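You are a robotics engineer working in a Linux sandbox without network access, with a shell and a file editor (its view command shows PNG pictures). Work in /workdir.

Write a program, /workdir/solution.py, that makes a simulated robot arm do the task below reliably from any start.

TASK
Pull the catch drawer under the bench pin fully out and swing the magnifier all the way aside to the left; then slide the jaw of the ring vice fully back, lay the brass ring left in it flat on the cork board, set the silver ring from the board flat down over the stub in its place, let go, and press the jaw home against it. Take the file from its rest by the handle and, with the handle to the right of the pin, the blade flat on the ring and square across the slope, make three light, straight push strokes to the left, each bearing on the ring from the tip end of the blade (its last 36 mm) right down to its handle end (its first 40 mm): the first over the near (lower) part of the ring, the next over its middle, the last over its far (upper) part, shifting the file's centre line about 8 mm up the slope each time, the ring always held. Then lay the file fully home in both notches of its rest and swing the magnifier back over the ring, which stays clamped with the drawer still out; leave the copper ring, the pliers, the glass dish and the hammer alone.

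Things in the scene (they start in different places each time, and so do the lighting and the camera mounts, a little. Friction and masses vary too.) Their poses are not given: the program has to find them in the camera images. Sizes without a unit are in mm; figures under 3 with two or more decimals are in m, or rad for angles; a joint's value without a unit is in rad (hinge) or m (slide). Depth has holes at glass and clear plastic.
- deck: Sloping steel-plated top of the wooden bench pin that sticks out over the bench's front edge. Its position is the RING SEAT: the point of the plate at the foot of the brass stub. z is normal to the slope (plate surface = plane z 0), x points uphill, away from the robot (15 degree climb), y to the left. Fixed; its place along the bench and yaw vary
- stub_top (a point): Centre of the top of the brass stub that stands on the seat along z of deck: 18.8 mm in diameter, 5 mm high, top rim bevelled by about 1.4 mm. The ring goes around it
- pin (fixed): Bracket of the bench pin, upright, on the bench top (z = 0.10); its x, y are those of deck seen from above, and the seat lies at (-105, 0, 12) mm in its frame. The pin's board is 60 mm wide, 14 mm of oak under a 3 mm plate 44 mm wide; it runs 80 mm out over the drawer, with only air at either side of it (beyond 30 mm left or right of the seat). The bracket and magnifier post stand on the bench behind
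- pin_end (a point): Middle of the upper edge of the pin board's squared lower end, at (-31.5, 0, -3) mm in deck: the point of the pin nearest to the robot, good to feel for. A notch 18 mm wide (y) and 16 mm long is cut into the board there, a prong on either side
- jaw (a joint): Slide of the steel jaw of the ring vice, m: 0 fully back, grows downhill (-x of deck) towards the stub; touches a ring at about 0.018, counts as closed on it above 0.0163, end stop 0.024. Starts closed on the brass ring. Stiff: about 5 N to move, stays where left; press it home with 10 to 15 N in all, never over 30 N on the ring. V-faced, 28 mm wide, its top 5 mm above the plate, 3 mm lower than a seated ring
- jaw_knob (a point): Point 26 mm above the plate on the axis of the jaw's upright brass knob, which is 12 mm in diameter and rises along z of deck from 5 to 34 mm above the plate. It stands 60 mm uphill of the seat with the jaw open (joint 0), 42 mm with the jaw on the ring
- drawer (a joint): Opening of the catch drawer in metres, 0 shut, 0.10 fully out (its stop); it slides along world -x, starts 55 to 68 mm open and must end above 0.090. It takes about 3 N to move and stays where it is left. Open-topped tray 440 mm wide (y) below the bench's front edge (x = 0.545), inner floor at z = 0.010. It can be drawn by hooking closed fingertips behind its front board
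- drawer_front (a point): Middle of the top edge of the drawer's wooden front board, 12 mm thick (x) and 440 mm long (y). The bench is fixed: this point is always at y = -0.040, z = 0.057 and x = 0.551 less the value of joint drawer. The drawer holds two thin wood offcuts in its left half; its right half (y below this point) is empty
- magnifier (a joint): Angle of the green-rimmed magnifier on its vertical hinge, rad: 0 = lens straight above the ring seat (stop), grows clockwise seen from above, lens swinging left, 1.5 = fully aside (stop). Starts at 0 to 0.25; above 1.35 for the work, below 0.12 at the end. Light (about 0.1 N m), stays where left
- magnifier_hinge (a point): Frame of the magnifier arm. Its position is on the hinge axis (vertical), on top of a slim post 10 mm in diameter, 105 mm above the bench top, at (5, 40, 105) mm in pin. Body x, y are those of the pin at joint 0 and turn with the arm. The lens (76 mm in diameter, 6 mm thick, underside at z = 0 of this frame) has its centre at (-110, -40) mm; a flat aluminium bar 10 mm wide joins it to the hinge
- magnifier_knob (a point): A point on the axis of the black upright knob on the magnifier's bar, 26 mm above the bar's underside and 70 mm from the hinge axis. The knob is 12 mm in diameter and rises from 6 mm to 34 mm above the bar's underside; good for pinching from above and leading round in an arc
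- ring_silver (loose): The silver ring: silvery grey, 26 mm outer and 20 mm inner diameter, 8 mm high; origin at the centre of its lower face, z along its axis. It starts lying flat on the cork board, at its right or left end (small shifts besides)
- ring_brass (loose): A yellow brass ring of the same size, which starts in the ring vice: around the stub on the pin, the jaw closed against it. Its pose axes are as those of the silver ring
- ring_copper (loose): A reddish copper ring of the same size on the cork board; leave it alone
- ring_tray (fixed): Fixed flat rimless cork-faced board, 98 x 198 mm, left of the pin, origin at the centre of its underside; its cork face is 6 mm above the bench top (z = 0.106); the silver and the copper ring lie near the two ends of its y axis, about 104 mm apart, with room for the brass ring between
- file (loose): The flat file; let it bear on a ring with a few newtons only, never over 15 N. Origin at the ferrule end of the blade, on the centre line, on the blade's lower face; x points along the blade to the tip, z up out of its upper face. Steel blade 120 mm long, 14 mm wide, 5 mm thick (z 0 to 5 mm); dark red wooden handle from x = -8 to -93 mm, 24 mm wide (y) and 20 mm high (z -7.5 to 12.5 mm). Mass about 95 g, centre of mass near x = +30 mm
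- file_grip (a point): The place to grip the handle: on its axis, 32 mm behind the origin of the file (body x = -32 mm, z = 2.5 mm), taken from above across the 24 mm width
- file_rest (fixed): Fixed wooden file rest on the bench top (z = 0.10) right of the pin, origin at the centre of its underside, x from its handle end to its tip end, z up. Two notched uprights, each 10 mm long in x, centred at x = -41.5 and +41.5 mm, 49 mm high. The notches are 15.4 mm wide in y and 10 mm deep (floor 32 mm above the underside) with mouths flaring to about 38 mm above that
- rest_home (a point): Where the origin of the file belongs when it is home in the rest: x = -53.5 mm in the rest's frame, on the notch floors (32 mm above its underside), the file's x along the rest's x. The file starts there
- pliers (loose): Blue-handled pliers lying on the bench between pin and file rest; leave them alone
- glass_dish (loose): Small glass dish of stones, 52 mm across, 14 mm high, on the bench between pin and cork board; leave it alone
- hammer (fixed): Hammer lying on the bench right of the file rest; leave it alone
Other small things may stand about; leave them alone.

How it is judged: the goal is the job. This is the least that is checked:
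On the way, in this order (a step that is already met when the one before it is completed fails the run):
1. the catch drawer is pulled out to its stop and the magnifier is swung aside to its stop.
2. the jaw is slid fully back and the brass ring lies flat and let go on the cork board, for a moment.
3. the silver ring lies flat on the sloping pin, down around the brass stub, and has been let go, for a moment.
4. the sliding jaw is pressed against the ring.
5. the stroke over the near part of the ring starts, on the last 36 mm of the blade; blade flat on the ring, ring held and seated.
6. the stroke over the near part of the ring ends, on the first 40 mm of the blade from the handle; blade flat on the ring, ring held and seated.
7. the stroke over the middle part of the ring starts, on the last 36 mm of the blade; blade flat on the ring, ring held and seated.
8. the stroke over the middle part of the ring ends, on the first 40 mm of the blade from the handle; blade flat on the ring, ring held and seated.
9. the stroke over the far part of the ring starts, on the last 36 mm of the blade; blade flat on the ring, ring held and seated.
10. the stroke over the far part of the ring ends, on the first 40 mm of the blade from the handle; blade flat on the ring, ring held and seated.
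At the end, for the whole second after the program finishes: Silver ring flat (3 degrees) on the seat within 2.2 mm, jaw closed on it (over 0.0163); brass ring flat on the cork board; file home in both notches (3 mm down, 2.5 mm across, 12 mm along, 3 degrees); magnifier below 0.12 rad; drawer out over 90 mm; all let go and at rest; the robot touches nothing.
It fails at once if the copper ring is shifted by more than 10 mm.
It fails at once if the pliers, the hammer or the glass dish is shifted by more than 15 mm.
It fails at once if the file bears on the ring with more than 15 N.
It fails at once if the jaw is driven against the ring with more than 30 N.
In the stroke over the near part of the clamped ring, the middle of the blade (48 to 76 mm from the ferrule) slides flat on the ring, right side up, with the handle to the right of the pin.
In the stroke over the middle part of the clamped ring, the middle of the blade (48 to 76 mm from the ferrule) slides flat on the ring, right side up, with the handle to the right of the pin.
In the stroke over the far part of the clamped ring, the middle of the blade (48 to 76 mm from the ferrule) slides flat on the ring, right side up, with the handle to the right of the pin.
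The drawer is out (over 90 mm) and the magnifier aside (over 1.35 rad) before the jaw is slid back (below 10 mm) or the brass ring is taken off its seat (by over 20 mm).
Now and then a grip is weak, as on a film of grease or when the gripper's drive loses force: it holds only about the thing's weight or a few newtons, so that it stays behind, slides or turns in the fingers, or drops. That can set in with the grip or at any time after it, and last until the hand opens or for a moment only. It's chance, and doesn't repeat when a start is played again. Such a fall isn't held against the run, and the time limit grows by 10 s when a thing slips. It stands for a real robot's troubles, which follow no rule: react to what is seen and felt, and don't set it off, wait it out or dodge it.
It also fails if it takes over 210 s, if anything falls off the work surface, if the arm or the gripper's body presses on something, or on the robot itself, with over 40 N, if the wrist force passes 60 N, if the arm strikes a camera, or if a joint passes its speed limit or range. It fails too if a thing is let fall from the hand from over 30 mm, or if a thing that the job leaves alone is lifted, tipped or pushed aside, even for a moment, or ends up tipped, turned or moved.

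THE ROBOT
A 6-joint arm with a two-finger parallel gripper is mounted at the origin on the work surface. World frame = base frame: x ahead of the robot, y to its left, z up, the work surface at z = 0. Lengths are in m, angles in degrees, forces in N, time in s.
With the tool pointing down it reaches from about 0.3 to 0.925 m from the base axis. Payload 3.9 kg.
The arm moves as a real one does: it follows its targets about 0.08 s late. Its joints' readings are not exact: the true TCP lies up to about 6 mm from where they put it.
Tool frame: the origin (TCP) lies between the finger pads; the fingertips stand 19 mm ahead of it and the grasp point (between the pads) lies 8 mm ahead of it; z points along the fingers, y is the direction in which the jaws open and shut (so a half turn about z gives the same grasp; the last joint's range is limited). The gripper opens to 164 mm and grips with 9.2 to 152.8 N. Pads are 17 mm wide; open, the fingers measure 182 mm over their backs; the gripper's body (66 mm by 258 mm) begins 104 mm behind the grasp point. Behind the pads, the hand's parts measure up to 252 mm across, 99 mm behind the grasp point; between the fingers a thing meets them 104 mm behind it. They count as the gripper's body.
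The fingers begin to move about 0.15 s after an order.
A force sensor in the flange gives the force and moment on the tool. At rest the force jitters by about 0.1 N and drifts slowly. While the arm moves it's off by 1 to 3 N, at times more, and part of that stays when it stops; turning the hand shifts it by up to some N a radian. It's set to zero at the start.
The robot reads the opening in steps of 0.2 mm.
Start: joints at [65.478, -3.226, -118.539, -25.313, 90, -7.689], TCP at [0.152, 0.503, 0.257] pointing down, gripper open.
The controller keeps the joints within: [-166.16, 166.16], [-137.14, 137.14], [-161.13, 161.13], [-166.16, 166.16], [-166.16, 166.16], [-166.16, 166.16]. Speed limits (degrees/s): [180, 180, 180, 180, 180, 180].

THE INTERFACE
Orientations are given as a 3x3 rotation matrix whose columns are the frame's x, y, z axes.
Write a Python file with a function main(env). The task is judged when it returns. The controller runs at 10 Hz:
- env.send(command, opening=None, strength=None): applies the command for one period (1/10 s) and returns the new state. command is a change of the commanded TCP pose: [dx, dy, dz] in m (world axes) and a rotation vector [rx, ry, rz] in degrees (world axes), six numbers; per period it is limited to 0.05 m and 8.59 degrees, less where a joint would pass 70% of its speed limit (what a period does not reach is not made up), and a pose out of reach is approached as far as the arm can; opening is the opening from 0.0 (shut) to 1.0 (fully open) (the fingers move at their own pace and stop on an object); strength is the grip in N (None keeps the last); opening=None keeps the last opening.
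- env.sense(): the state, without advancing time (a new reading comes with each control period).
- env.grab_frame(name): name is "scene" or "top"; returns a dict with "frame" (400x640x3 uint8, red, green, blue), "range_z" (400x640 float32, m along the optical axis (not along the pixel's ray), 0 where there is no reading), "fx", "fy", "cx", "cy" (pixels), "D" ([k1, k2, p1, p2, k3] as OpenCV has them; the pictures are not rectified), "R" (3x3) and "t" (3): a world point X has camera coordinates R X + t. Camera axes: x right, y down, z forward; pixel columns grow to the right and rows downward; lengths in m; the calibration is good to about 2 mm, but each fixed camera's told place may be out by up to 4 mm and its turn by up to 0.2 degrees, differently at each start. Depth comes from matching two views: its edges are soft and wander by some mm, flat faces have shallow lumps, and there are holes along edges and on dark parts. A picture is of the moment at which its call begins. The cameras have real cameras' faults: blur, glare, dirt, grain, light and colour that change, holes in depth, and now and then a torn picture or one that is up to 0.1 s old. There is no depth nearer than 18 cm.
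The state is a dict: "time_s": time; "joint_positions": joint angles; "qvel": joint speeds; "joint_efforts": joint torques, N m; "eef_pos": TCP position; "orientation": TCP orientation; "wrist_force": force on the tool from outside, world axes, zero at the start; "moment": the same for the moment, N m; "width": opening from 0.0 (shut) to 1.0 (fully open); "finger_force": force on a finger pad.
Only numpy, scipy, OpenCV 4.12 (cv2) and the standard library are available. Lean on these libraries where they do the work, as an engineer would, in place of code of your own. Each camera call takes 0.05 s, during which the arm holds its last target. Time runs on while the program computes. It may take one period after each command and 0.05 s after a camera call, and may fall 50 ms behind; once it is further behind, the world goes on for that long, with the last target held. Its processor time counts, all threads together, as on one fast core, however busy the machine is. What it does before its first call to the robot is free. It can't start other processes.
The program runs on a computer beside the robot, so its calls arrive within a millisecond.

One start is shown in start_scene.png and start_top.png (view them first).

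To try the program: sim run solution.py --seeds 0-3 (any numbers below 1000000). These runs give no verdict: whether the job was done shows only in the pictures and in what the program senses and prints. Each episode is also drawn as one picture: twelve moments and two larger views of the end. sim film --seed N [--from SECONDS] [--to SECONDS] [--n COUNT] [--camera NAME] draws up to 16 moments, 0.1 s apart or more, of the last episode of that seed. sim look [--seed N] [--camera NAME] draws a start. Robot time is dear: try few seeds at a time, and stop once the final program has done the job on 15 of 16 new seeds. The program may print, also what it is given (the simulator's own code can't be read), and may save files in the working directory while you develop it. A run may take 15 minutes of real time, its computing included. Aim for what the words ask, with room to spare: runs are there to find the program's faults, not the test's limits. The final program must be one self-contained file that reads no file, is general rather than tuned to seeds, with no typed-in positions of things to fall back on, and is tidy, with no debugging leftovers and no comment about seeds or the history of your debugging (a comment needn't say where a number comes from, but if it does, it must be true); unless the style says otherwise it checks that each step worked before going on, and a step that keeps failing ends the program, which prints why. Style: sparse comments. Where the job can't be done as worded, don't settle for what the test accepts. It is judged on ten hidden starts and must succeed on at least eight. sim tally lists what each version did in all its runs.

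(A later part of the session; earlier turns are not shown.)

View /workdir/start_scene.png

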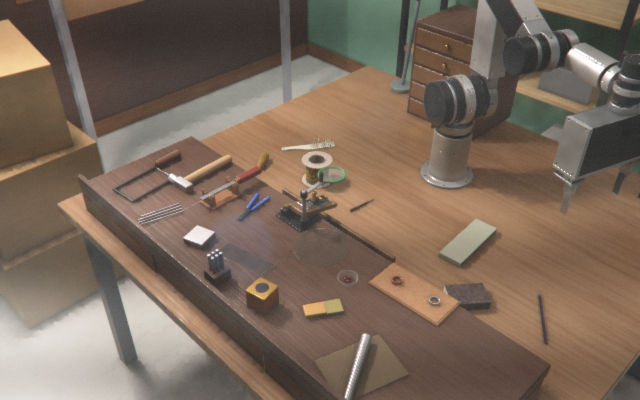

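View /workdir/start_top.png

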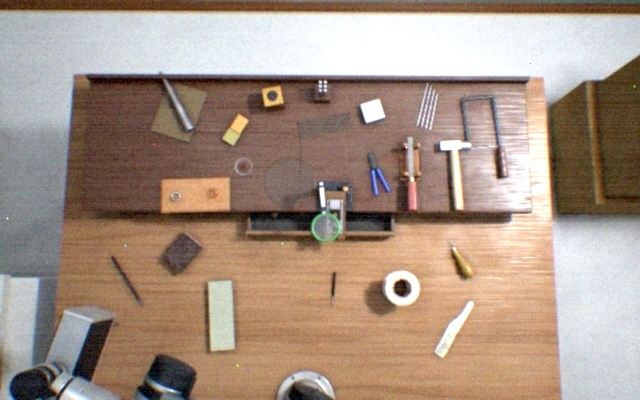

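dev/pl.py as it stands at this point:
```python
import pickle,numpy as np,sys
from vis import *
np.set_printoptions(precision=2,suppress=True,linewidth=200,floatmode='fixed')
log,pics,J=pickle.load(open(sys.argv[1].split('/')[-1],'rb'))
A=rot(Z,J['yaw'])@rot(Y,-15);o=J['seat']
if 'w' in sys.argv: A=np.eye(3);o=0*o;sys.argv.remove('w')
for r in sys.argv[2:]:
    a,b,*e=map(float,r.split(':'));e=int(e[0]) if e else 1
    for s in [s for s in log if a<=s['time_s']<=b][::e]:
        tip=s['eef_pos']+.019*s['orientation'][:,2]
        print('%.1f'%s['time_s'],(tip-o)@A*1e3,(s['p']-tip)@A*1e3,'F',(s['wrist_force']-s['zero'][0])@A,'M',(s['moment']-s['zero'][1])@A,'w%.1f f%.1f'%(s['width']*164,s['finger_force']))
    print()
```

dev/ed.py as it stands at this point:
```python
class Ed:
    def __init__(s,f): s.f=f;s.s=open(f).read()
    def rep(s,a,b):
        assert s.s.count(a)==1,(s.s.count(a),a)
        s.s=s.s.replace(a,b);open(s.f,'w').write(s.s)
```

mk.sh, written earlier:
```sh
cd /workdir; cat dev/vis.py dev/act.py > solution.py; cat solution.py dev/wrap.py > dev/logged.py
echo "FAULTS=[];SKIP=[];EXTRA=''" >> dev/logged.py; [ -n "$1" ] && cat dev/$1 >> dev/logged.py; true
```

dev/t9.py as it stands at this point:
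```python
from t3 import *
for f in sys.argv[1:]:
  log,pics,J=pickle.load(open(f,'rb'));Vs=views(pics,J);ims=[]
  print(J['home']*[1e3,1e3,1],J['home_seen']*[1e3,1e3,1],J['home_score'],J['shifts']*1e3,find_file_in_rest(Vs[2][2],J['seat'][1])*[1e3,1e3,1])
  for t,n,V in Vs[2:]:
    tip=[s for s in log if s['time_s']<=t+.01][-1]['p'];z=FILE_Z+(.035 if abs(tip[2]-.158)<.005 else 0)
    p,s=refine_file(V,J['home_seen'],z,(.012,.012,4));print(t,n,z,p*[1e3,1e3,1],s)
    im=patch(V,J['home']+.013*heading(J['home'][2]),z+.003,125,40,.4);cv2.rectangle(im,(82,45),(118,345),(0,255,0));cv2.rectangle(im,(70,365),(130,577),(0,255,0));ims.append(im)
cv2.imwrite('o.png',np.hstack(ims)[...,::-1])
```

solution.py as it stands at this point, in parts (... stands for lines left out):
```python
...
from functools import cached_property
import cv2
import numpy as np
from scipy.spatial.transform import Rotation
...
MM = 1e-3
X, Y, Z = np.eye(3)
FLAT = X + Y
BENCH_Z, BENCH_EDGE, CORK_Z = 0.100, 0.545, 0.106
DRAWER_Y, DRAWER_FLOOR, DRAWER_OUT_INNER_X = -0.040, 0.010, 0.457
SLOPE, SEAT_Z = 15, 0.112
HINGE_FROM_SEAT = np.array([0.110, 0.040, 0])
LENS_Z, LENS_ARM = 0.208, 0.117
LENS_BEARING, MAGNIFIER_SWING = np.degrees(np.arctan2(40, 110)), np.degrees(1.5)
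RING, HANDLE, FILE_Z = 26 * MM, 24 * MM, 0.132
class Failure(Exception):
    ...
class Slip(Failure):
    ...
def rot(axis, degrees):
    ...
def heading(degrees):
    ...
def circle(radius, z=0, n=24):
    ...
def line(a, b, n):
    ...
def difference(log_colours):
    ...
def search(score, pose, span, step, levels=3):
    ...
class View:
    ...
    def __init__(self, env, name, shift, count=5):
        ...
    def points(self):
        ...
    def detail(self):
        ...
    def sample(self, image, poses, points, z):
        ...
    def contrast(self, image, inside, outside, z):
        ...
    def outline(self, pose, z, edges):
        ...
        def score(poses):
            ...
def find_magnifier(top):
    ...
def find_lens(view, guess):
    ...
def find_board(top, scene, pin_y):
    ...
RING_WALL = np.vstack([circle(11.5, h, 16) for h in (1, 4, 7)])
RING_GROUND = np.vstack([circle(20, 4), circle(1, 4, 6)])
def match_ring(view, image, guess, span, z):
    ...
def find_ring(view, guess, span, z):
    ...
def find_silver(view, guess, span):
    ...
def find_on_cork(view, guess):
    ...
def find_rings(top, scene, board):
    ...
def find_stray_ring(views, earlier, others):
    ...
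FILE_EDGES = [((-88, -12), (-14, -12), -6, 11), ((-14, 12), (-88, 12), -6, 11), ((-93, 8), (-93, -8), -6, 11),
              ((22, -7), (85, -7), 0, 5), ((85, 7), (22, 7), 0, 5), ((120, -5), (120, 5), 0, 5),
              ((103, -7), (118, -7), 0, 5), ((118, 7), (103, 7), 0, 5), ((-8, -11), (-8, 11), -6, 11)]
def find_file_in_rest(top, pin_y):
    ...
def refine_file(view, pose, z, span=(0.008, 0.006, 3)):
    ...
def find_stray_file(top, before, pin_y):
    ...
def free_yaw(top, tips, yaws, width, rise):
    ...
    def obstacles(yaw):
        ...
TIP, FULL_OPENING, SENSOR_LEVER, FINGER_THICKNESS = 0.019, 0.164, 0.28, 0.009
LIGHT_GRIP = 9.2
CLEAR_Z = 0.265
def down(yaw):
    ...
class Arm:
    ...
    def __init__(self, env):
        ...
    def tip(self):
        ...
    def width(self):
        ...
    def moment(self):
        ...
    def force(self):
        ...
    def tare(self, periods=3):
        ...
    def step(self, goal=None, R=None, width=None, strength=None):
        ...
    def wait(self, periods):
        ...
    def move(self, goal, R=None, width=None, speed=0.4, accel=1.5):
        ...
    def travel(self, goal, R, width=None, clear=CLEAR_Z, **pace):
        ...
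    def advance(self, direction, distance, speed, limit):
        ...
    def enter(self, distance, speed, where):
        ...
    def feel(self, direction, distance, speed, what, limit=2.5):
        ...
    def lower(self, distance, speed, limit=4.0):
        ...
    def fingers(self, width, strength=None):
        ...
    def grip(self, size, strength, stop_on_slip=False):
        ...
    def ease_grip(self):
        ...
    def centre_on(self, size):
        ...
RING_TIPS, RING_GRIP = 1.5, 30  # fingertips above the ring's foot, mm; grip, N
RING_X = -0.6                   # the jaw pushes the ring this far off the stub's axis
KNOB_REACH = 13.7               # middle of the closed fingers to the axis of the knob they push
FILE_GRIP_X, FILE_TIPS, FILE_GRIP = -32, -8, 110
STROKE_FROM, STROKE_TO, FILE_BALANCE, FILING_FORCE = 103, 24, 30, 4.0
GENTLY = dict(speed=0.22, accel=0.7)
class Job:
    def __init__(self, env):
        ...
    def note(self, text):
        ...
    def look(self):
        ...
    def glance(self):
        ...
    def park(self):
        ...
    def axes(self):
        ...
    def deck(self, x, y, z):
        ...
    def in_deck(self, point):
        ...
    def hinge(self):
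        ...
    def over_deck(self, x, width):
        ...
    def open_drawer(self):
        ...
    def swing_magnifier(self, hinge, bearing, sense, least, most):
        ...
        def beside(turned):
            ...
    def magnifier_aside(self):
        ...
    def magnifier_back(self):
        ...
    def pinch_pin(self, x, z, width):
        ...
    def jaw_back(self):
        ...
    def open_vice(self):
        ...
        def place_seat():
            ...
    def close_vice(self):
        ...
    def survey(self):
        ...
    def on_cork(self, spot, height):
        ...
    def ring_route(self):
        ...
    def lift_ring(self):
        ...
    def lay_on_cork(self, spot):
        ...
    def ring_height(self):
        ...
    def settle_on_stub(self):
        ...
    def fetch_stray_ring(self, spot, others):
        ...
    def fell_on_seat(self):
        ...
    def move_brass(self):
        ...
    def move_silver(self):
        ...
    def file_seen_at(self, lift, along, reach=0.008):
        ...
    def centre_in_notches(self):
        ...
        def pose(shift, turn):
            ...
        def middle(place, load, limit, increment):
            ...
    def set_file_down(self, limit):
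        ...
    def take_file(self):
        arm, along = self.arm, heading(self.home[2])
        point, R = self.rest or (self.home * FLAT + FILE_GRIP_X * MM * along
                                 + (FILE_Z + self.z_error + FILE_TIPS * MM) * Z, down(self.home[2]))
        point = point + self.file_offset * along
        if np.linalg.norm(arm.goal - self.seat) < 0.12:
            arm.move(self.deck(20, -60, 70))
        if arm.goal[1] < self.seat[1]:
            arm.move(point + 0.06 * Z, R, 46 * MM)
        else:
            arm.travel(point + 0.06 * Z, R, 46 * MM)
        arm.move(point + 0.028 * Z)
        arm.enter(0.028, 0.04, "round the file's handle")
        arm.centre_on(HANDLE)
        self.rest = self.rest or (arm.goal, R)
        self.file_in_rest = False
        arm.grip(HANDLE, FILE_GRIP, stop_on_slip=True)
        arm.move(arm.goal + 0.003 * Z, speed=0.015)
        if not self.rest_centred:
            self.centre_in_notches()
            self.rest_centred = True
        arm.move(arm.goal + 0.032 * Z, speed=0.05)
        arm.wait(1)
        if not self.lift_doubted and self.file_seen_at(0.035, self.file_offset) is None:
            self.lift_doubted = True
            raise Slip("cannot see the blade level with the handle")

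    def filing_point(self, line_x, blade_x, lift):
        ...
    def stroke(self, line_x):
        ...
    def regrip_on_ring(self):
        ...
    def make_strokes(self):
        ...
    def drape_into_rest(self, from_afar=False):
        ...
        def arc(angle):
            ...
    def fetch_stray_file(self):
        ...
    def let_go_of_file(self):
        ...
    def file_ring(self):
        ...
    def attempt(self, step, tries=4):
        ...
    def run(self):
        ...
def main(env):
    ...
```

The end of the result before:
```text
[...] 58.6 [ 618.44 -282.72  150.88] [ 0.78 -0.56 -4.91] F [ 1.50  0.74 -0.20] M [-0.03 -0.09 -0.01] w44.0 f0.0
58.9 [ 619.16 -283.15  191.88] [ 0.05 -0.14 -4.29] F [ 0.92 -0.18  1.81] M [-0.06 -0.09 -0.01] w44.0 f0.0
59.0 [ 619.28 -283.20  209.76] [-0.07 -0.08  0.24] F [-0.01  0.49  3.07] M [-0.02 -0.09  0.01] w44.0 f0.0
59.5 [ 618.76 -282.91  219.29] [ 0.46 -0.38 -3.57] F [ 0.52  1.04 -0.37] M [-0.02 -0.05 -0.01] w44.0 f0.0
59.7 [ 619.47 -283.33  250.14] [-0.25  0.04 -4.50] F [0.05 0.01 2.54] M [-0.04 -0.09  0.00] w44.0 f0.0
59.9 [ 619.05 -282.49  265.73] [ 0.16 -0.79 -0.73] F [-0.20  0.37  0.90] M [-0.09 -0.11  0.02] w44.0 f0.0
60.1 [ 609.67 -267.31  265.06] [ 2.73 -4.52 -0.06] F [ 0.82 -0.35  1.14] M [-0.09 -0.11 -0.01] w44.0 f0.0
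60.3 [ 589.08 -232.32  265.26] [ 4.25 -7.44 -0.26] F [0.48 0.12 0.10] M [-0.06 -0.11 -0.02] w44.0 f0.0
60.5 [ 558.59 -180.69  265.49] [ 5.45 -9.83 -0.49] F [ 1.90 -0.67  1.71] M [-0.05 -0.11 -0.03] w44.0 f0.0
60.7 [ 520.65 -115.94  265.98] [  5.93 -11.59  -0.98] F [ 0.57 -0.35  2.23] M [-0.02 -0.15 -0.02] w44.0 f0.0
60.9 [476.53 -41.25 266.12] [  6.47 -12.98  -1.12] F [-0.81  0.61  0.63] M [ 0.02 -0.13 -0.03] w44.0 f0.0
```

```bash
cd /workdir/dev; sed -i "s/,J\['home_score'\]//" t9.py; python3 t9.py $(ls -t log_*.pkl | head -1); python3 pl.py $(ls -t log_*.pkl | head -1) w 55:57 | cut -c1-150
```

View /workdir/dev/o.png

```text
[ 650.4 -289.7   -6.1] [ 648.6 -289.9   -6.6] [[-1.2  2.  -0. ]
 [ 4.4 -7.7 -0. ]] [ 651.4 -287.5   -6. ]
22.1 top 0.132 [ 653.1 -289.4   -5.2] 1.7536255959773954
22.1 scene 0.132 [ 648.6 -289.9   -6.6] 1.880577942210117
53.1 scene 0.167 [ 652.6 -291.4   -7. ] 1.5223158465460263
59.05 scene 0.132 [ 639.8 -298.1   -8.9] 1.4828975552667567
63.2 top 0.132 [ 654.9 -289.3   -7.2] 1.7495963996086872
63.2 scene 0.132 [ 641.8 -297.4   -9.2] 1.5643296282156944
55.0 [ 619.40 -284.10  156.39] [-0.58  0.15 -0.83] F [0.71 0.75 0.80] M [ 0.01  0.03 -0.02] w24.0 f9.2
55.1 [ 619.17 -283.97  154.38] [-0.35  0.02 -0.31] F [-0.26  0.88  1.02] M [-0.00 -0.00  0.00] w24.0 f9.2
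55.2 [ 619.05 -283.89  152.58] [-0.23 -0.06 -0.02] F [ 0.30 -0.33  1.25] M [ 0.03  0.00 -0.01] w24.0 f9.2
55.4 [ 619.00 -283.85  150.92] [-0.17 -0.10  0.14] F [0.00 0.35 0.69] M [ 0.01 -0.00  0.00] w24.0 f9.2
55.5 [ 618.95 -283.84  149.33] [-0.12 -0.11  0.24] F [0.20 0.03 0.26] M [ 0.00  0.01 -0.01] w24.0 f9.2
55.5 [ 618.92 -283.82  147.77] [-0.09 -0.13  0.29] F [0.22 0.35 0.20] M [ 0.01  0.01 -0.00] w24.0 f9.2
55.6 [ 618.91 -283.81  146.25] [-0.09 -0.14  0.31] F [-0.36  0.21  0.48] M [-0.01 -0.01  0.00] w24.0 f9.2
55.8 [ 618.90 -283.81  144.73] [-0.07 -0.13  0.33] F [-0.30  0.92  0.82] M [-0.02 -0.02  0.01] w24.0 f9.2
55.9 [ 618.90 -283.81  143.23] [-0.07 -0.14  0.33] F [-0.48  0.29  1.34] M [ 0.02 -0.01  0.01] w24.0 f9.2
56.0 [ 618.88 -283.81  141.72] [-0.06 -0.14  0.34] F [-0.12  0.24  1.59] M [ 0.03 -0.00 -0.00] w24.0 f9.2
56.0 [ 618.91 -283.82  140.24] [-0.09 -0.13  0.32] F [-0.13  0.07  1.06] M [ 0.01  0.00 -0.01] w24.0 f9.2
56.1 [ 618.90 -283.80  138.73] [-0.08 -0.15  0.33] F [0.48 0.58 1.12] M [-0.00 -0.00 -0.00] w24.0 f9.2
56.2 [ 618.90 -283.82  137.23] [-0.08 -0.13  0.33] F [0.37 0.05 0.43] M [ 0.00  0.01 -0.01] w24.0 f9.2
56.4 [ 618.83 -283.76  135.97] [-0.01 -0.19  0.09] F [0.17 0.13 0.01] M [ 0.00  0.01 -0.01] w24.0 f9.2
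56.5 [ 618.87 -283.77  135.67] [-0.04 -0.18 -0.10] F [0.37 0.49 0.43] M [-0.00  0.00 -0.01] w24.0 f9.2
56.5 [ 618.98 -283.86  135.49] [-0.16 -0.09  0.07] F [0.28 0.60 1.15] M [-0.01 -0.01 -0.01] w24.0 f9.2
56.6 [ 618.97 -283.83  134.50] [-0.14 -0.12  0.07] F [-0.28  0.03  1.61] M [-0.01 -0.08 -0.01] w24.0 f9.2
56.8 [ 619.04 -283.87  133.62] [-0.22 -0.08 -0.05] F [-0.29  1.34  2.15] M [ 0.03 -0.01  0.03] w24.0 f9.2
56.9 [ 618.99 -283.85  132.53] [-0.17 -0.10  0.03] F [0.26 0.84 1.35] M [ 0.02 -0.05  0.02] w24.0 f9.2
57.0 [ 619.05 -283.81  131.58] [-0.22 -0.14 -0.02] F [-0.19  1.19  1.83] M [ 0.33 -0.17  0.03] w24.0 f9.2
```

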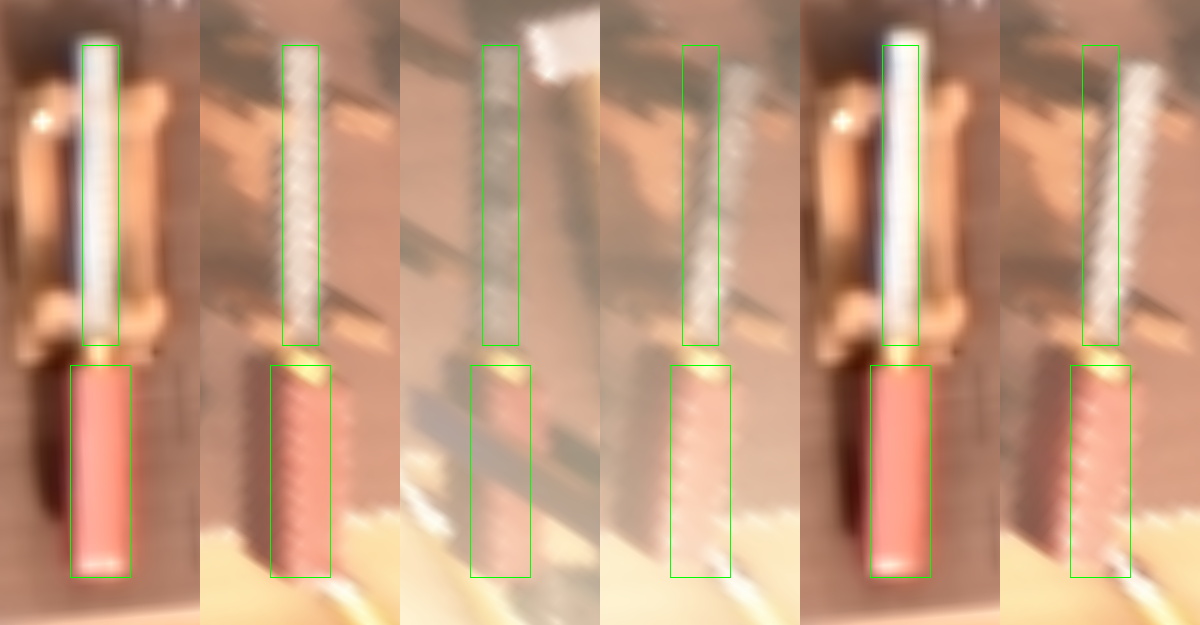

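```bash
cd /workdir/dev; python3 - <<'E'
import pickle,numpy as np,glob,os
from scipy.spatial.transform import Rotation as R
np.set_printoptions(precision=3,suppress=True,linewidth=200,floatmode='fixed')
log,_,J=pickle.load(open('log_30012518.pkl','rb'))
for s in log:
    if 48.5<s['time_s']<52.5 or 56<s['time_s']<58 and round(s['time_s']*10)%3==0:
        o=s['orientation'];tip=s['eef_pos']+.019*o[:,2];sd=np.array([np.sin(np.radians(6.1)),np.cos(np.radians(6.1)),0])
        print('%.1f'%s['time_s'],'cmd %.2f act %.2f'%tuple(np.degrees(np.arctan2(m[1,0],m[0,0])) for m in(s['R'],o)),np.array([(tip+a*o[:,0])@sd*1e3+217 for a in(0,.044,.127)]),s['moment']-s['zero'][1],'roll %.2f'%np.degrees(o[:,2]@sd))
E
```

```text
48.6 cmd -6.06 act -6.06 [-0.579 -0.546 -0.484] [-0.011  0.037  0.012] roll 0.00
48.7 cmd -6.06 act -6.06 [-0.662 -0.630 -0.569] [-0.017  0.037  0.008] roll -0.01
48.8 cmd -6.06 act -6.07 [-0.572 -0.547 -0.499] [-0.013  0.046  0.012] roll -0.01
48.9 cmd -6.06 act -6.08 [-0.387 -0.370 -0.337] [-0.132  0.131 -0.062] roll -0.01
49.0 cmd -6.06 act -6.09 [-0.267 -0.257 -0.238] [-0.267  0.214 -0.126] roll -0.03
49.1 cmd -6.06 act -6.09 [-0.142 -0.136 -0.124] [-0.407  0.308 -0.204] roll -0.04
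49.2 cmd -6.06 act -6.10 [-0.020 -0.018 -0.016] [-0.561  0.405 -0.285] roll -0.06
49.3 cmd -6.06 act -6.10 [0.061 0.060 0.059] [-0.647  0.448 -0.325] roll -0.06
49.4 cmd -6.06 act -6.10 [0.038 0.035 0.031] [-0.645  0.454 -0.326] roll -0.06
49.5 cmd -6.06 act -6.10 [0.054 0.053 0.053] [-0.642  0.446 -0.320] roll -0.06
49.6 cmd -6.06 act -6.07 [0.040 0.066 0.116] [-0.751  0.457 -0.380] roll -0.07
49.7 cmd -6.06 act -6.04 [-0.028  0.020  0.112] [-0.765  0.230 -0.372] roll -0.06
49.8 cmd -6.06 act -6.03 [-0.100 -0.043  0.066] [-0.674  0.101 -0.335] roll -0.03
49.9 cmd -6.06 act -6.01 [-0.310 -0.241 -0.110] [-0.423  0.238 -0.212] roll -0.00
50.0 cmd -6.06 act -6.00 [-0.491 -0.416 -0.274] [-0.204  0.167 -0.095] roll 0.02
50.1 cmd -6.06 act -6.00 [-0.699 -0.620 -0.471] [-0.025  0.054 -0.001] roll 0.04
50.2 cmd -6.06 act -6.00 [-0.839 -0.761 -0.614] [0.393 0.090 0.053] roll 0.07
50.3 cmd -6.06 act -5.99 [-0.922 -0.842 -0.689] [0.842 0.142 0.135] roll 0.09
50.4 cmd -6.06 act -5.99 [-0.932 -0.849 -0.694] [0.932 0.109 0.150] roll 0.10
50.5 cmd -6.06 act -6.00 [-0.877 -0.800 -0.655] [0.689 0.010 0.111] roll 0.09
50.6 cmd -5.86 act -5.84 [-0.973 -0.772 -0.393] [ 0.596 -0.353 -0.021] roll 0.08
50.7 cmd -5.66 act -5.76 [-1.032 -0.770 -0.275] [ 0.624 -0.619 -0.104] roll 0.07
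50.8 cmd -5.86 act -5.89 [-0.967 -0.810 -0.513] [ 0.757 -0.375  0.076] roll 0.05
50.9 cmd -6.06 act -6.10 [-0.825 -0.822 -0.818] [ 0.660 -0.251  0.120] roll 0.01
51.0 cmd -6.26 act -6.32 [-0.617 -0.785 -1.101] [ 0.442 -0.184  0.079] roll -0.01
51.1 cmd -6.46 act -6.53 [-0.429 -0.761 -1.388] [ 0.226 -0.095  0.052] roll -0.04
51.2 cmd -6.66 act -6.74 [-0.226 -0.720 -1.653] [0.017 0.055 0.005] roll -0.06
51.3 cmd -6.86 act -6.94 [ 0.056 -0.591 -1.810] [0.036 0.062 0.029] roll -0.06
51.4 cmd -7.06 act -7.13 [ 0.485 -0.306 -1.800] [0.073 0.077 0.047] roll -0.06
51.5 cmd -7.26 act -7.32 [ 0.882 -0.055 -1.822] [0.131 0.084 0.073] roll -0.06
51.6 cmd -7.46 act -7.52 [ 1.334  0.244 -1.811] [0.128 0.130 0.062] roll -0.04
51.7 cmd -7.66 act -7.71 [ 1.757  0.517 -1.821] [0.169 0.159 0.085] roll -0.03
51.8 cmd -7.86 act -7.91 [ 2.054  0.667 -1.950] [-0.126  0.277  0.191] roll -0.02
51.9 cmd -8.06 act -7.88 [ 2.068  0.704 -1.869] [-0.434  0.275  0.093] roll -0.03
52.0 cmd -7.46 act -7.28 [ 1.684  0.775 -0.941] [-0.562 -0.087 -0.099] roll -0.03
52.1 cmd -6.86 act -6.87 [ 1.260  0.671 -0.442] [-0.042  0.071 -0.001] roll -0.02
52.2 cmd -6.86 act -6.83 [ 1.236  0.673 -0.389] [-0.029  0.074 -0.001] roll 0.01
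52.3 cmd -6.86 act -6.84 [ 1.045  0.479 -0.589] [-0.024  0.064 -0.002] roll 0.01
52.4 cmd -6.86 act -6.84 [ 0.830  0.259 -0.818] [-0.032  0.061 -0.007] roll 0.00
56.4 cmd -6.86 act -6.85 [ 0.608  0.029 -1.062] [ 0.002  0.007 -0.006] roll 0.00
56.5 cmd -6.86 act -6.85 [ 0.603  0.026 -1.063] [-0.002  0.005 -0.005] roll 0.00
57.0 cmd -6.86 act -6.85 [ 0.576 -0.001 -1.090] [ 0.327 -0.168  0.033] roll -0.00
57.0 cmd -6.86 act -6.85 [ 0.675  0.097 -0.993] [ 0.329 -0.220  0.045] roll 0.02
57.5 cmd -6.86 act -6.88 [ 0.807  0.209 -0.921] [ 0.091 -0.164  0.032] roll 0.02
57.6 cmd -6.86 act -6.88 [ 0.878  0.281 -0.845] [-0.011 -0.143  0.007] roll -0.00
```

```bash
cd /workdir/dev; cat > s7.py <<'E'
SKIP=['move_brass','move_silver','magnifier_back']
EXTRA='''
def file_ring(J=J):
    arm=J.arm
    J.take_file();p,R=J.rest;side=heading(J.home[2]+90);arm.stop_on_slip=False
    arm.tare()
    def walls(tag):
        o=[]
        for s in (1,-1):
            arm.move(p+.003*Z,speed=.02);arm.wait(2);arm.advance(s*side,.004,.0015,1.0);o+=[(arm.tip-p)@side*1e3,arm.moment[2]/(arm.force@side)]
        arm.move(p+.003*Z);print(tag,np.array(o),(o[0]+o[2])/2)
    arm.move(p+.003*Z,speed=.02);print(arm.force)
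    walls('110');arm.ease_grip();walls('9')
    arm.grip(HANDLE,30);walls('30');arm.grip(HANDLE,110);walls('110')
    arm.move(p);J.let_go_of_file();print(J.file_in_rest)
J.file_ring=file_ring
J.close_vice=lambda J=J:J.over_deck(0,0.036)
'''
E
sh mk.sh s7.py; cd ..; sim run dev/logged.py --seeds 203 | tail -13
```

```text
    [0.0015, -0.00125]
    [0.4, -1.9999999999999998]
    [-0.0082  0.0914  1.4127]
    110 [ 0.9345  0.0449 -0.6282  0.0425] 0.1531343921545243
    9 [ 1.6438 -0.0081  0.7926  0.1389] 1.2181952545435117
    30 [1.5785 0.0492 0.8121 0.1319] 1.1953122838141084
    110 [1.4977 0.0467 0.7667 0.1354] 1.1321987434742398
    True
     68.7 s  skip
     68.7 s  done
    dev/log_30162186.pkl
seed 203 drawn, picture: /workdir/pics/film_54_203.png
1 run
```

```bash
cd /workdir/dev; python3 - <<'E'
from ed import Ed
a=Ed('act.py')
a.rep('''            self.centre_in_notches()
            self.rest_centred = True
''','''            self.centre_in_notches()
            # A handle gripped askew squares up between the pads once they ease.
            arm.ease_grip()
            arm.grip(HANDLE, FILE_GRIP, stop_on_slip=True)
            self.centre_in_notches()
            self.rest_centred = True
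''')
E
cat > s8.py <<'E'
SKIP=['move_brass','move_silver','magnifier_back']
EXTRA='''
def file_ring(J=J):
    for afar in (False,True):
        J.take_file();J.drape_into_rest(afar);print((J.arm.tip-J.rest[0])*1e3);J.let_go_of_file();print(J.file_in_rest,J.file_offset)
J.file_ring=file_ring
J.close_vice=lambda J=J:J.over_deck(0,0.036)
'''
E
sh mk.sh s8.py; cd ..; sim run dev/logged.py --seeds 203 | tail -14;  sim run dev/logged.py --seeds 11 | tail -14
```

```text
    [1.5999999999999999, -0.8]
    [0.2469 0.3257 0.1276]
    False 0.0
     69.5 s  cannot see the blade level with the handle; trying again
     70.0 s  the grip weakened; trying again
    [0.3587 0.5636 0.2131]
    False 0.0
    [0.1346 0.4757 0.2996]
    False 0.0
     99.2 s  skip
     99.2 s  done
    dev/log_30335377.pkl
seed 203 drawn, picture: /workdir/pics/film_55_203.png
1 run
     46.0 s  file ring
    [0.0015, -0.00125]
    [0.2, -2.1999999999999997]
    [0.00175, -0.00125]
    [1.5999999999999999, -0.8]
    [0.0473 0.0795 0.1673]
    True 5.471326368518114e-05
    [0.0015 0.1362 0.1049]
    True -0.0005607349505299884
     86.2 s  skip
     86.2 s  done
    dev/log_30466278.pkl
seed 11 drawn, picture: /workdir/pics/film_56_11.png
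1 run
```

```bash
cd /workdir/dev; python3 t9.py log_30335377.pkl; python3 pl.py log_30335377.pkl w 48.6:58:2 61:65:2| cut -c1-150
```

View /workdir/dev/o.png

```text
[ 650.4 -289.7   -6.1] [ 648.6 -289.9   -6.6] [[-1.2  2.  -0. ]
 [ 4.4 -7.7 -0. ]] [ 651.4 -287.5   -6. ]
22.1 top 0.132 [ 653.1 -289.4   -5.2] 1.7536255959773954
22.1 scene 0.132 [ 648.6 -289.9   -6.6] 1.880577942210117
58.9 scene 0.167 [ 652.6 -291.1   -6.8] 1.536760402190713
64.85 scene 0.132 [ 641.2 -296.6   -8.9] 1.462520902688059
69.5 scene 0.167 [ 638.6 -298.    -8. ] 1.3206206116724437
79.95 scene 0.132 [ 640.1 -297.8   -8.9] 1.5098533360384914
99.2 scene 0.132 [ 641.8 -297.4   -9.2] 1.4754269168760905
48.6 [ 618.28 -284.89  125.88] [ 0.40 -0.37  0.21] F [-0.79  0.47 -0.73] M [-0.01  0.04  0.01] w23.3 f109.7
48.8 [ 618.52 -284.91  126.54] [ 0.19 -0.10  0.02] F [-0.65  0.20 -1.20] M [-0.01  0.05  0.01] w23.3 f109.7
49.0 [ 618.69 -284.62  126.72] [ 0.07  0.11 -0.15] F [-1.27 -0.96 -2.05] M [-0.27  0.21 -0.13] w23.3 f109.6
49.2 [ 618.83 -284.39  126.92] [-0.01  0.37 -0.36] F [-1.75 -2.19 -1.93] M [-0.56  0.41 -0.28] w23.3 f109.6
49.4 [ 618.85 -284.33  126.96] [-0.04  0.32 -0.39] F [-2.11 -2.63 -2.03] M [-0.65  0.45 -0.33] w23.3 f109.5
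49.6 [ 618.86 -284.33  126.97] [-0.10 -0.18 -0.41] F [-1.91 -2.98 -1.69] M [-0.75  0.46 -0.38] w23.3 f109.5
49.8 [ 618.82 -284.47  126.97] [-0.11 -0.54 -0.40] F [-0.21 -2.76 -2.65] M [-0.67  0.10 -0.33] w23.3 f109.5
50.0 [ 618.91 -284.87  127.00] [-0.25 -0.64 -0.43] F [-0.80 -0.48 -2.25] M [-0.20  0.17 -0.10] w23.3 f109.6
50.2 [ 619.02 -285.23  126.85] [-0.42 -0.77 -0.29] F [-0.14  1.60 -0.91] M [0.39 0.09 0.05] w23.3 f109.7
50.4 [ 619.03 -285.33  126.75] [-0.48 -1.18 -0.19] F [-0.40  3.76 -0.08] M [0.93 0.11 0.15] w23.3 f109.8
50.6 [ 619.02 -285.37  126.77] [-0.35 -0.07 -0.21] F [ 1.46  2.89 -0.68] M [ 0.60 -0.35 -0.02] w23.3 f109.7
50.8 [ 618.99 -285.36  126.77] [-0.33 -0.07 -0.21] F [ 1.36  3.42 -1.04] M [ 0.76 -0.37  0.08] w23.3 f109.7
51.0 [ 618.74 -284.98  126.43] [-0.01  0.14  0.14] F [ 0.78  1.74 -0.74] M [ 0.44 -0.18  0.08] w23.3 f109.7
51.2 [ 618.52 -284.56  126.46] [0.28 0.32 0.10] F [ 0.05  0.71 -1.24] M [0.02 0.05 0.00] w23.3 f109.7
51.4 [ 618.64 -283.86  126.60] [ 0.23  0.21 -0.04] F [-0.05  1.01 -2.18] M [0.07 0.08 0.05] w23.3 f109.7
51.6 [ 618.84 -283.03  126.65] [ 0.11 -0.03 -0.09] F [ 0.16  1.10 -2.04] M [0.13 0.13 0.06] w23.3 f109.7
51.8 [ 618.99 -282.32  126.66] [ 0.03 -0.15 -0.10] F [-0.93 -0.01 -2.47] M [-0.13  0.28  0.19] w23.3 f109.8
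52.0 [ 618.85 -282.68  126.71] [ 0.09 -0.38 -0.15] F [ 0.95 -1.36 -1.64] M [-0.56 -0.09 -0.10] w23.3 f109.6
52.2 [ 618.92 -283.19  126.96] [-0.09 -0.76 -0.40] F [-0.03  0.26 -1.79] M [-0.03  0.06 -0.00] w23.5 f83.2
52.4 [ 619.05 -283.63  127.05] [-0.22 -0.32 -0.49] F [-0.23  0.23 -2.22] M [-0.03  0.06 -0.00] w23.7 f47.8
52.6 [ 618.95 -283.77  126.83] [-0.12 -0.18 -0.27] F [ 0.10  0.55 -1.94] M [-0.03  0.07 -0.00] w23.8 f27.5
52.8 [ 618.91 -283.82  126.75] [-0.08 -0.13 -0.19] F [ 0.17  0.65 -1.81] M [-0.03  0.06 -0.00] w24.0 f15.8
53.0 [ 618.92 -283.79  126.74] [-0.09 -0.16 -0.18] F [-0.10  0.69 -1.76] M [0.06 0.04 0.05] w24.0 f9.2
53.2 [ 618.93 -283.74  126.73] [-0.10 -0.21 -0.17] F [ 0.12  0.73 -1.72] M [0.05 0.05 0.04] w23.3 f109.9
53.4 [ 618.93 -283.73  126.73] [-0.10 -0.22 -0.17] F [-0.07  0.56 -1.90] M [0.06 0.06 0.03] w23.3 f109.9
53.6 [ 618.92 -283.74  126.71] [-0.06  0.03 -0.15] F [-0.04  0.46 -1.95] M [0.06 0.05 0.03] w23.3 f109.9
53.8 [ 618.95 -283.67  126.71] [-0.04  0.46 -0.15] F [-0.10  0.54 -1.96] M [0.03 0.09 0.02] w23.3 f109.9
54.0 [ 619.19 -282.96  126.64] [-0.23  0.25 -0.08] F [ 0.21  0.47 -1.74] M [-0.03  0.07 -0.01] w23.3 f109.8
54.2 [ 618.99 -282.70  126.62] [ 0.03  0.48 -0.06] F [ 1.18 -3.45 -2.10] M [-0.89 -0.14 -0.17] w23.3 f109.8
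54.4 [ 618.93 -282.65  126.70] [ 0.08  0.44 -0.13] F [ 1.81 -4.21 -2.85] M [-1.08 -0.19 -0.20] w23.3 f109.8
54.6 [ 618.92 -282.67  126.69] [ 0.04 -0.04 -0.13] F [ 1.33 -4.78 -2.62] M [-1.20 -0.23 -0.22] w23.3 f109.8
54.8 [ 618.93 -282.71  126.69] [-0.02 -0.50 -0.13] F [ 0.98 -4.00 -2.57] M [-1.04 -0.13 -0.20] w23.3 f109.8
55.0 [ 618.89 -282.79  126.68] [-0.03 -0.91 -0.12] F [ 0.83 -1.10 -1.73] M [-0.35 -0.01 -0.07] w23.3 f109.8
55.2 [ 619.07 -283.38  126.98] [-0.27 -0.82 -0.42] F [ 0.47  0.28 -1.07] M [-0.01  0.07 -0.01] w23.3 f109.8
55.4 [ 619.01 -284.00  126.78] [-0.26 -0.70 -0.22] F [-0.08  1.41 -1.09] M [0.35 0.10 0.16] w23.3 f109.9
55.6 [ 618.99 -284.22  126.67] [-0.29 -0.98 -0.11] F [-0.53  2.05 -0.90] M [0.62 0.19 0.30] w23.3 f110.0
55.8 [ 618.93 -284.29  126.68] [-0.09  0.42 -0.11] F [ 0.32  0.94 -0.63] M [ 0.22 -0.07  0.12] w23.3 f109.9
56.0 [ 618.79 -284.54  126.69] [-0.01  0.07 -0.12] F [ 0.27 -0.33 -0.39] M [ 0.02  0.07 -0.01] w23.3 f109.8
56.2 [ 618.65 -284.82  126.67] [ 0.08 -0.24 -0.11] F [ 0.33 -0.24 -0.99] M [ 0.01  0.07 -0.02] w23.3 f109.8
56.4 [ 618.47 -285.32  126.64] [ 0.20 -0.34 -0.08] F [-0.44  1.42 -0.84] M [ 0.40  0.19 -0.17] w23.3 f109.8
56.6 [ 618.52 -285.35  126.61] [ 0.16 -0.31 -0.05] F [-2.05  3.43 -0.37] M [ 0.80  0.60 -0.03] w23.3 f109.8
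56.8 [ 618.66 -285.07  126.61] [ 0.07  0.01 -0.04] F [-1.22  4.17 -1.25] M [0.89 0.42 0.13] w23.3 f109.9
57.0 [ 618.89 -284.66  126.64] [-0.11  0.20 -0.08] F [-0.61  1.22 -2.30] M [0.26 0.15 0.05] w23.3 f109.9
57.2 [ 619.27 -284.12  126.74] [-0.43  0.24 -0.17] F [-0.61  0.79 -1.44] M [0.17 0.07 0.10] w23.3 f109.9
57.4 [ 619.19 -283.22  126.72] [-0.29 -0.06 -0.15] F [ 0.90  0.92 -1.21] M [ 0.17 -0.04  0.09] w23.3 f109.9
57.6 [ 619.16 -282.44  126.73] [-0.19 -0.24 -0.17] F [ 0.54  1.65 -0.90] M [ 0.24 -0.17  0.18] w23.3 f109.9
57.8 [ 618.93 -282.84  126.75] [-0.03 -0.44 -0.19] F [ 0.47  0.69 -0.75] M [-0.04  0.07 -0.02] w23.3 f109.8
58.0 [ 618.44 -283.46  127.63] [ 0.37 -0.71 -0.17] F [-0.01  0.85 -1.68] M [-0.02  0.08 -0.01] w23.3 f109.8

61.0 [ 619.04 -284.11  152.60] [-0.24 -0.06 -0.03] F [-0.18  0.10  0.63] M [ 0.01 -0.00 -0.00] w24.0 f9.2
61.2 [ 618.92 -284.06  149.32] [-0.12 -0.11  0.24] F [ 0.35 -0.30  0.39] M [ 0.01  0.01 -0.01] w24.0 f9.2
61.5 [ 618.89 -284.04  146.25] [-0.09 -0.13  0.32] F [0.17 0.11 0.63] M [ 0.01  0.01 -0.01] w24.0 f9.2
61.6 [ 618.88 -284.03  143.23] [-0.08 -0.14  0.33] F [ 0.02 -0.13  1.09] M [ 0.02 -0.01 -0.00] w24.0 f9.2
61.9 [ 618.88 -284.01  140.23] [-0.08 -0.16  0.33] F [ 0.17 -0.13  0.13] M [ 0.01  0.00 -0.01] w24.0 f9.2
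62.0 [ 618.88 -284.02  137.22] [-0.08 -0.15  0.34] F [0.37 0.26 0.56] M [ 0.00  0.00 -0.01] w24.0 f9.2
62.2 [ 618.84 -284.00  135.67] [-0.04 -0.17 -0.10] F [ 0.04 -0.40  0.27] M [ 0.02  0.01 -0.01] w24.0 f9.2
62.5 [ 619.01 -284.10  134.61] [-0.21 -0.07 -0.05] F [-0.29 -0.34  1.72] M [ 0.06 -0.03  0.01] w24.0 f9.2
62.6 [ 618.96 -284.06  132.53] [-0.16 -0.11  0.03] F [-0.02 -0.38  1.70] M [ 0.03 -0.06  0.01] w24.0 f9.2
62.9 [ 618.99 -283.97  130.48] [-0.19 -0.20  0.08] F [0.73 1.42 2.48] M [ 0.24 -0.15  0.01] w24.0 f9.2
63.0 [ 618.99 -283.95  128.44] [-0.12 -0.12  0.12] F [0.18 1.13 3.08] M [ 0.28 -0.19  0.02] w24.0 f9.2
63.2 [ 618.98 -283.96  126.41] [-0.01  0.05  0.15] F [0.20 1.34 2.04] M [ 0.29 -0.19  0.03] w24.0 f9.2
63.5 [ 619.04 -283.93  124.41] [0.04 0.19 0.15] F [0.04 0.37 1.89] M [ 0.23 -0.20  0.02] w24.0 f9.2
63.6 [ 619.07 -283.84  123.68] [ 0.07  0.19 -0.12] F [ 0.60 -0.11  1.63] M [-0.06 -0.16 -0.03] w24.0 f9.2
63.9 [ 619.14 -283.63  123.67] [ 0.00 -0.02 -0.11] F [ 0.68 -0.37  1.34] M [ 0.01 -0.05 -0.01] w39.7 f0.0
64.0 [ 619.20 -283.54  123.68] [-0.05 -0.11 -0.12] F [ 0.66 -0.33  1.59] M [ 0.00 -0.06 -0.01] w43.8 f0.0
64.2 [ 618.38 -283.04  124.34] [ 0.77 -0.61 -0.78] F [ 0.14 -0.42 -0.30] M [ 0.02 -0.03 -0.01] w44.0 f0.0
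64.5 [ 618.40 -283.05  150.90] [ 0.75 -0.60 -4.92] F [0.34 1.04 0.27] M [-0.03 -0.11  0.00] w44.0 f0.0
64.7 [ 619.11 -283.47  191.85] [ 0.04 -0.18 -4.26] F [ 0.67 -0.07  3.34] M [-0.02 -0.11  0.00] w44.0 f0.0
64.8 [ 619.23 -283.54  209.78] [-0.09 -0.11  0.22] F [ 0.07 -0.18  2.14] M [-0.02 -0.08  0.00] w44.0 f0.0
```

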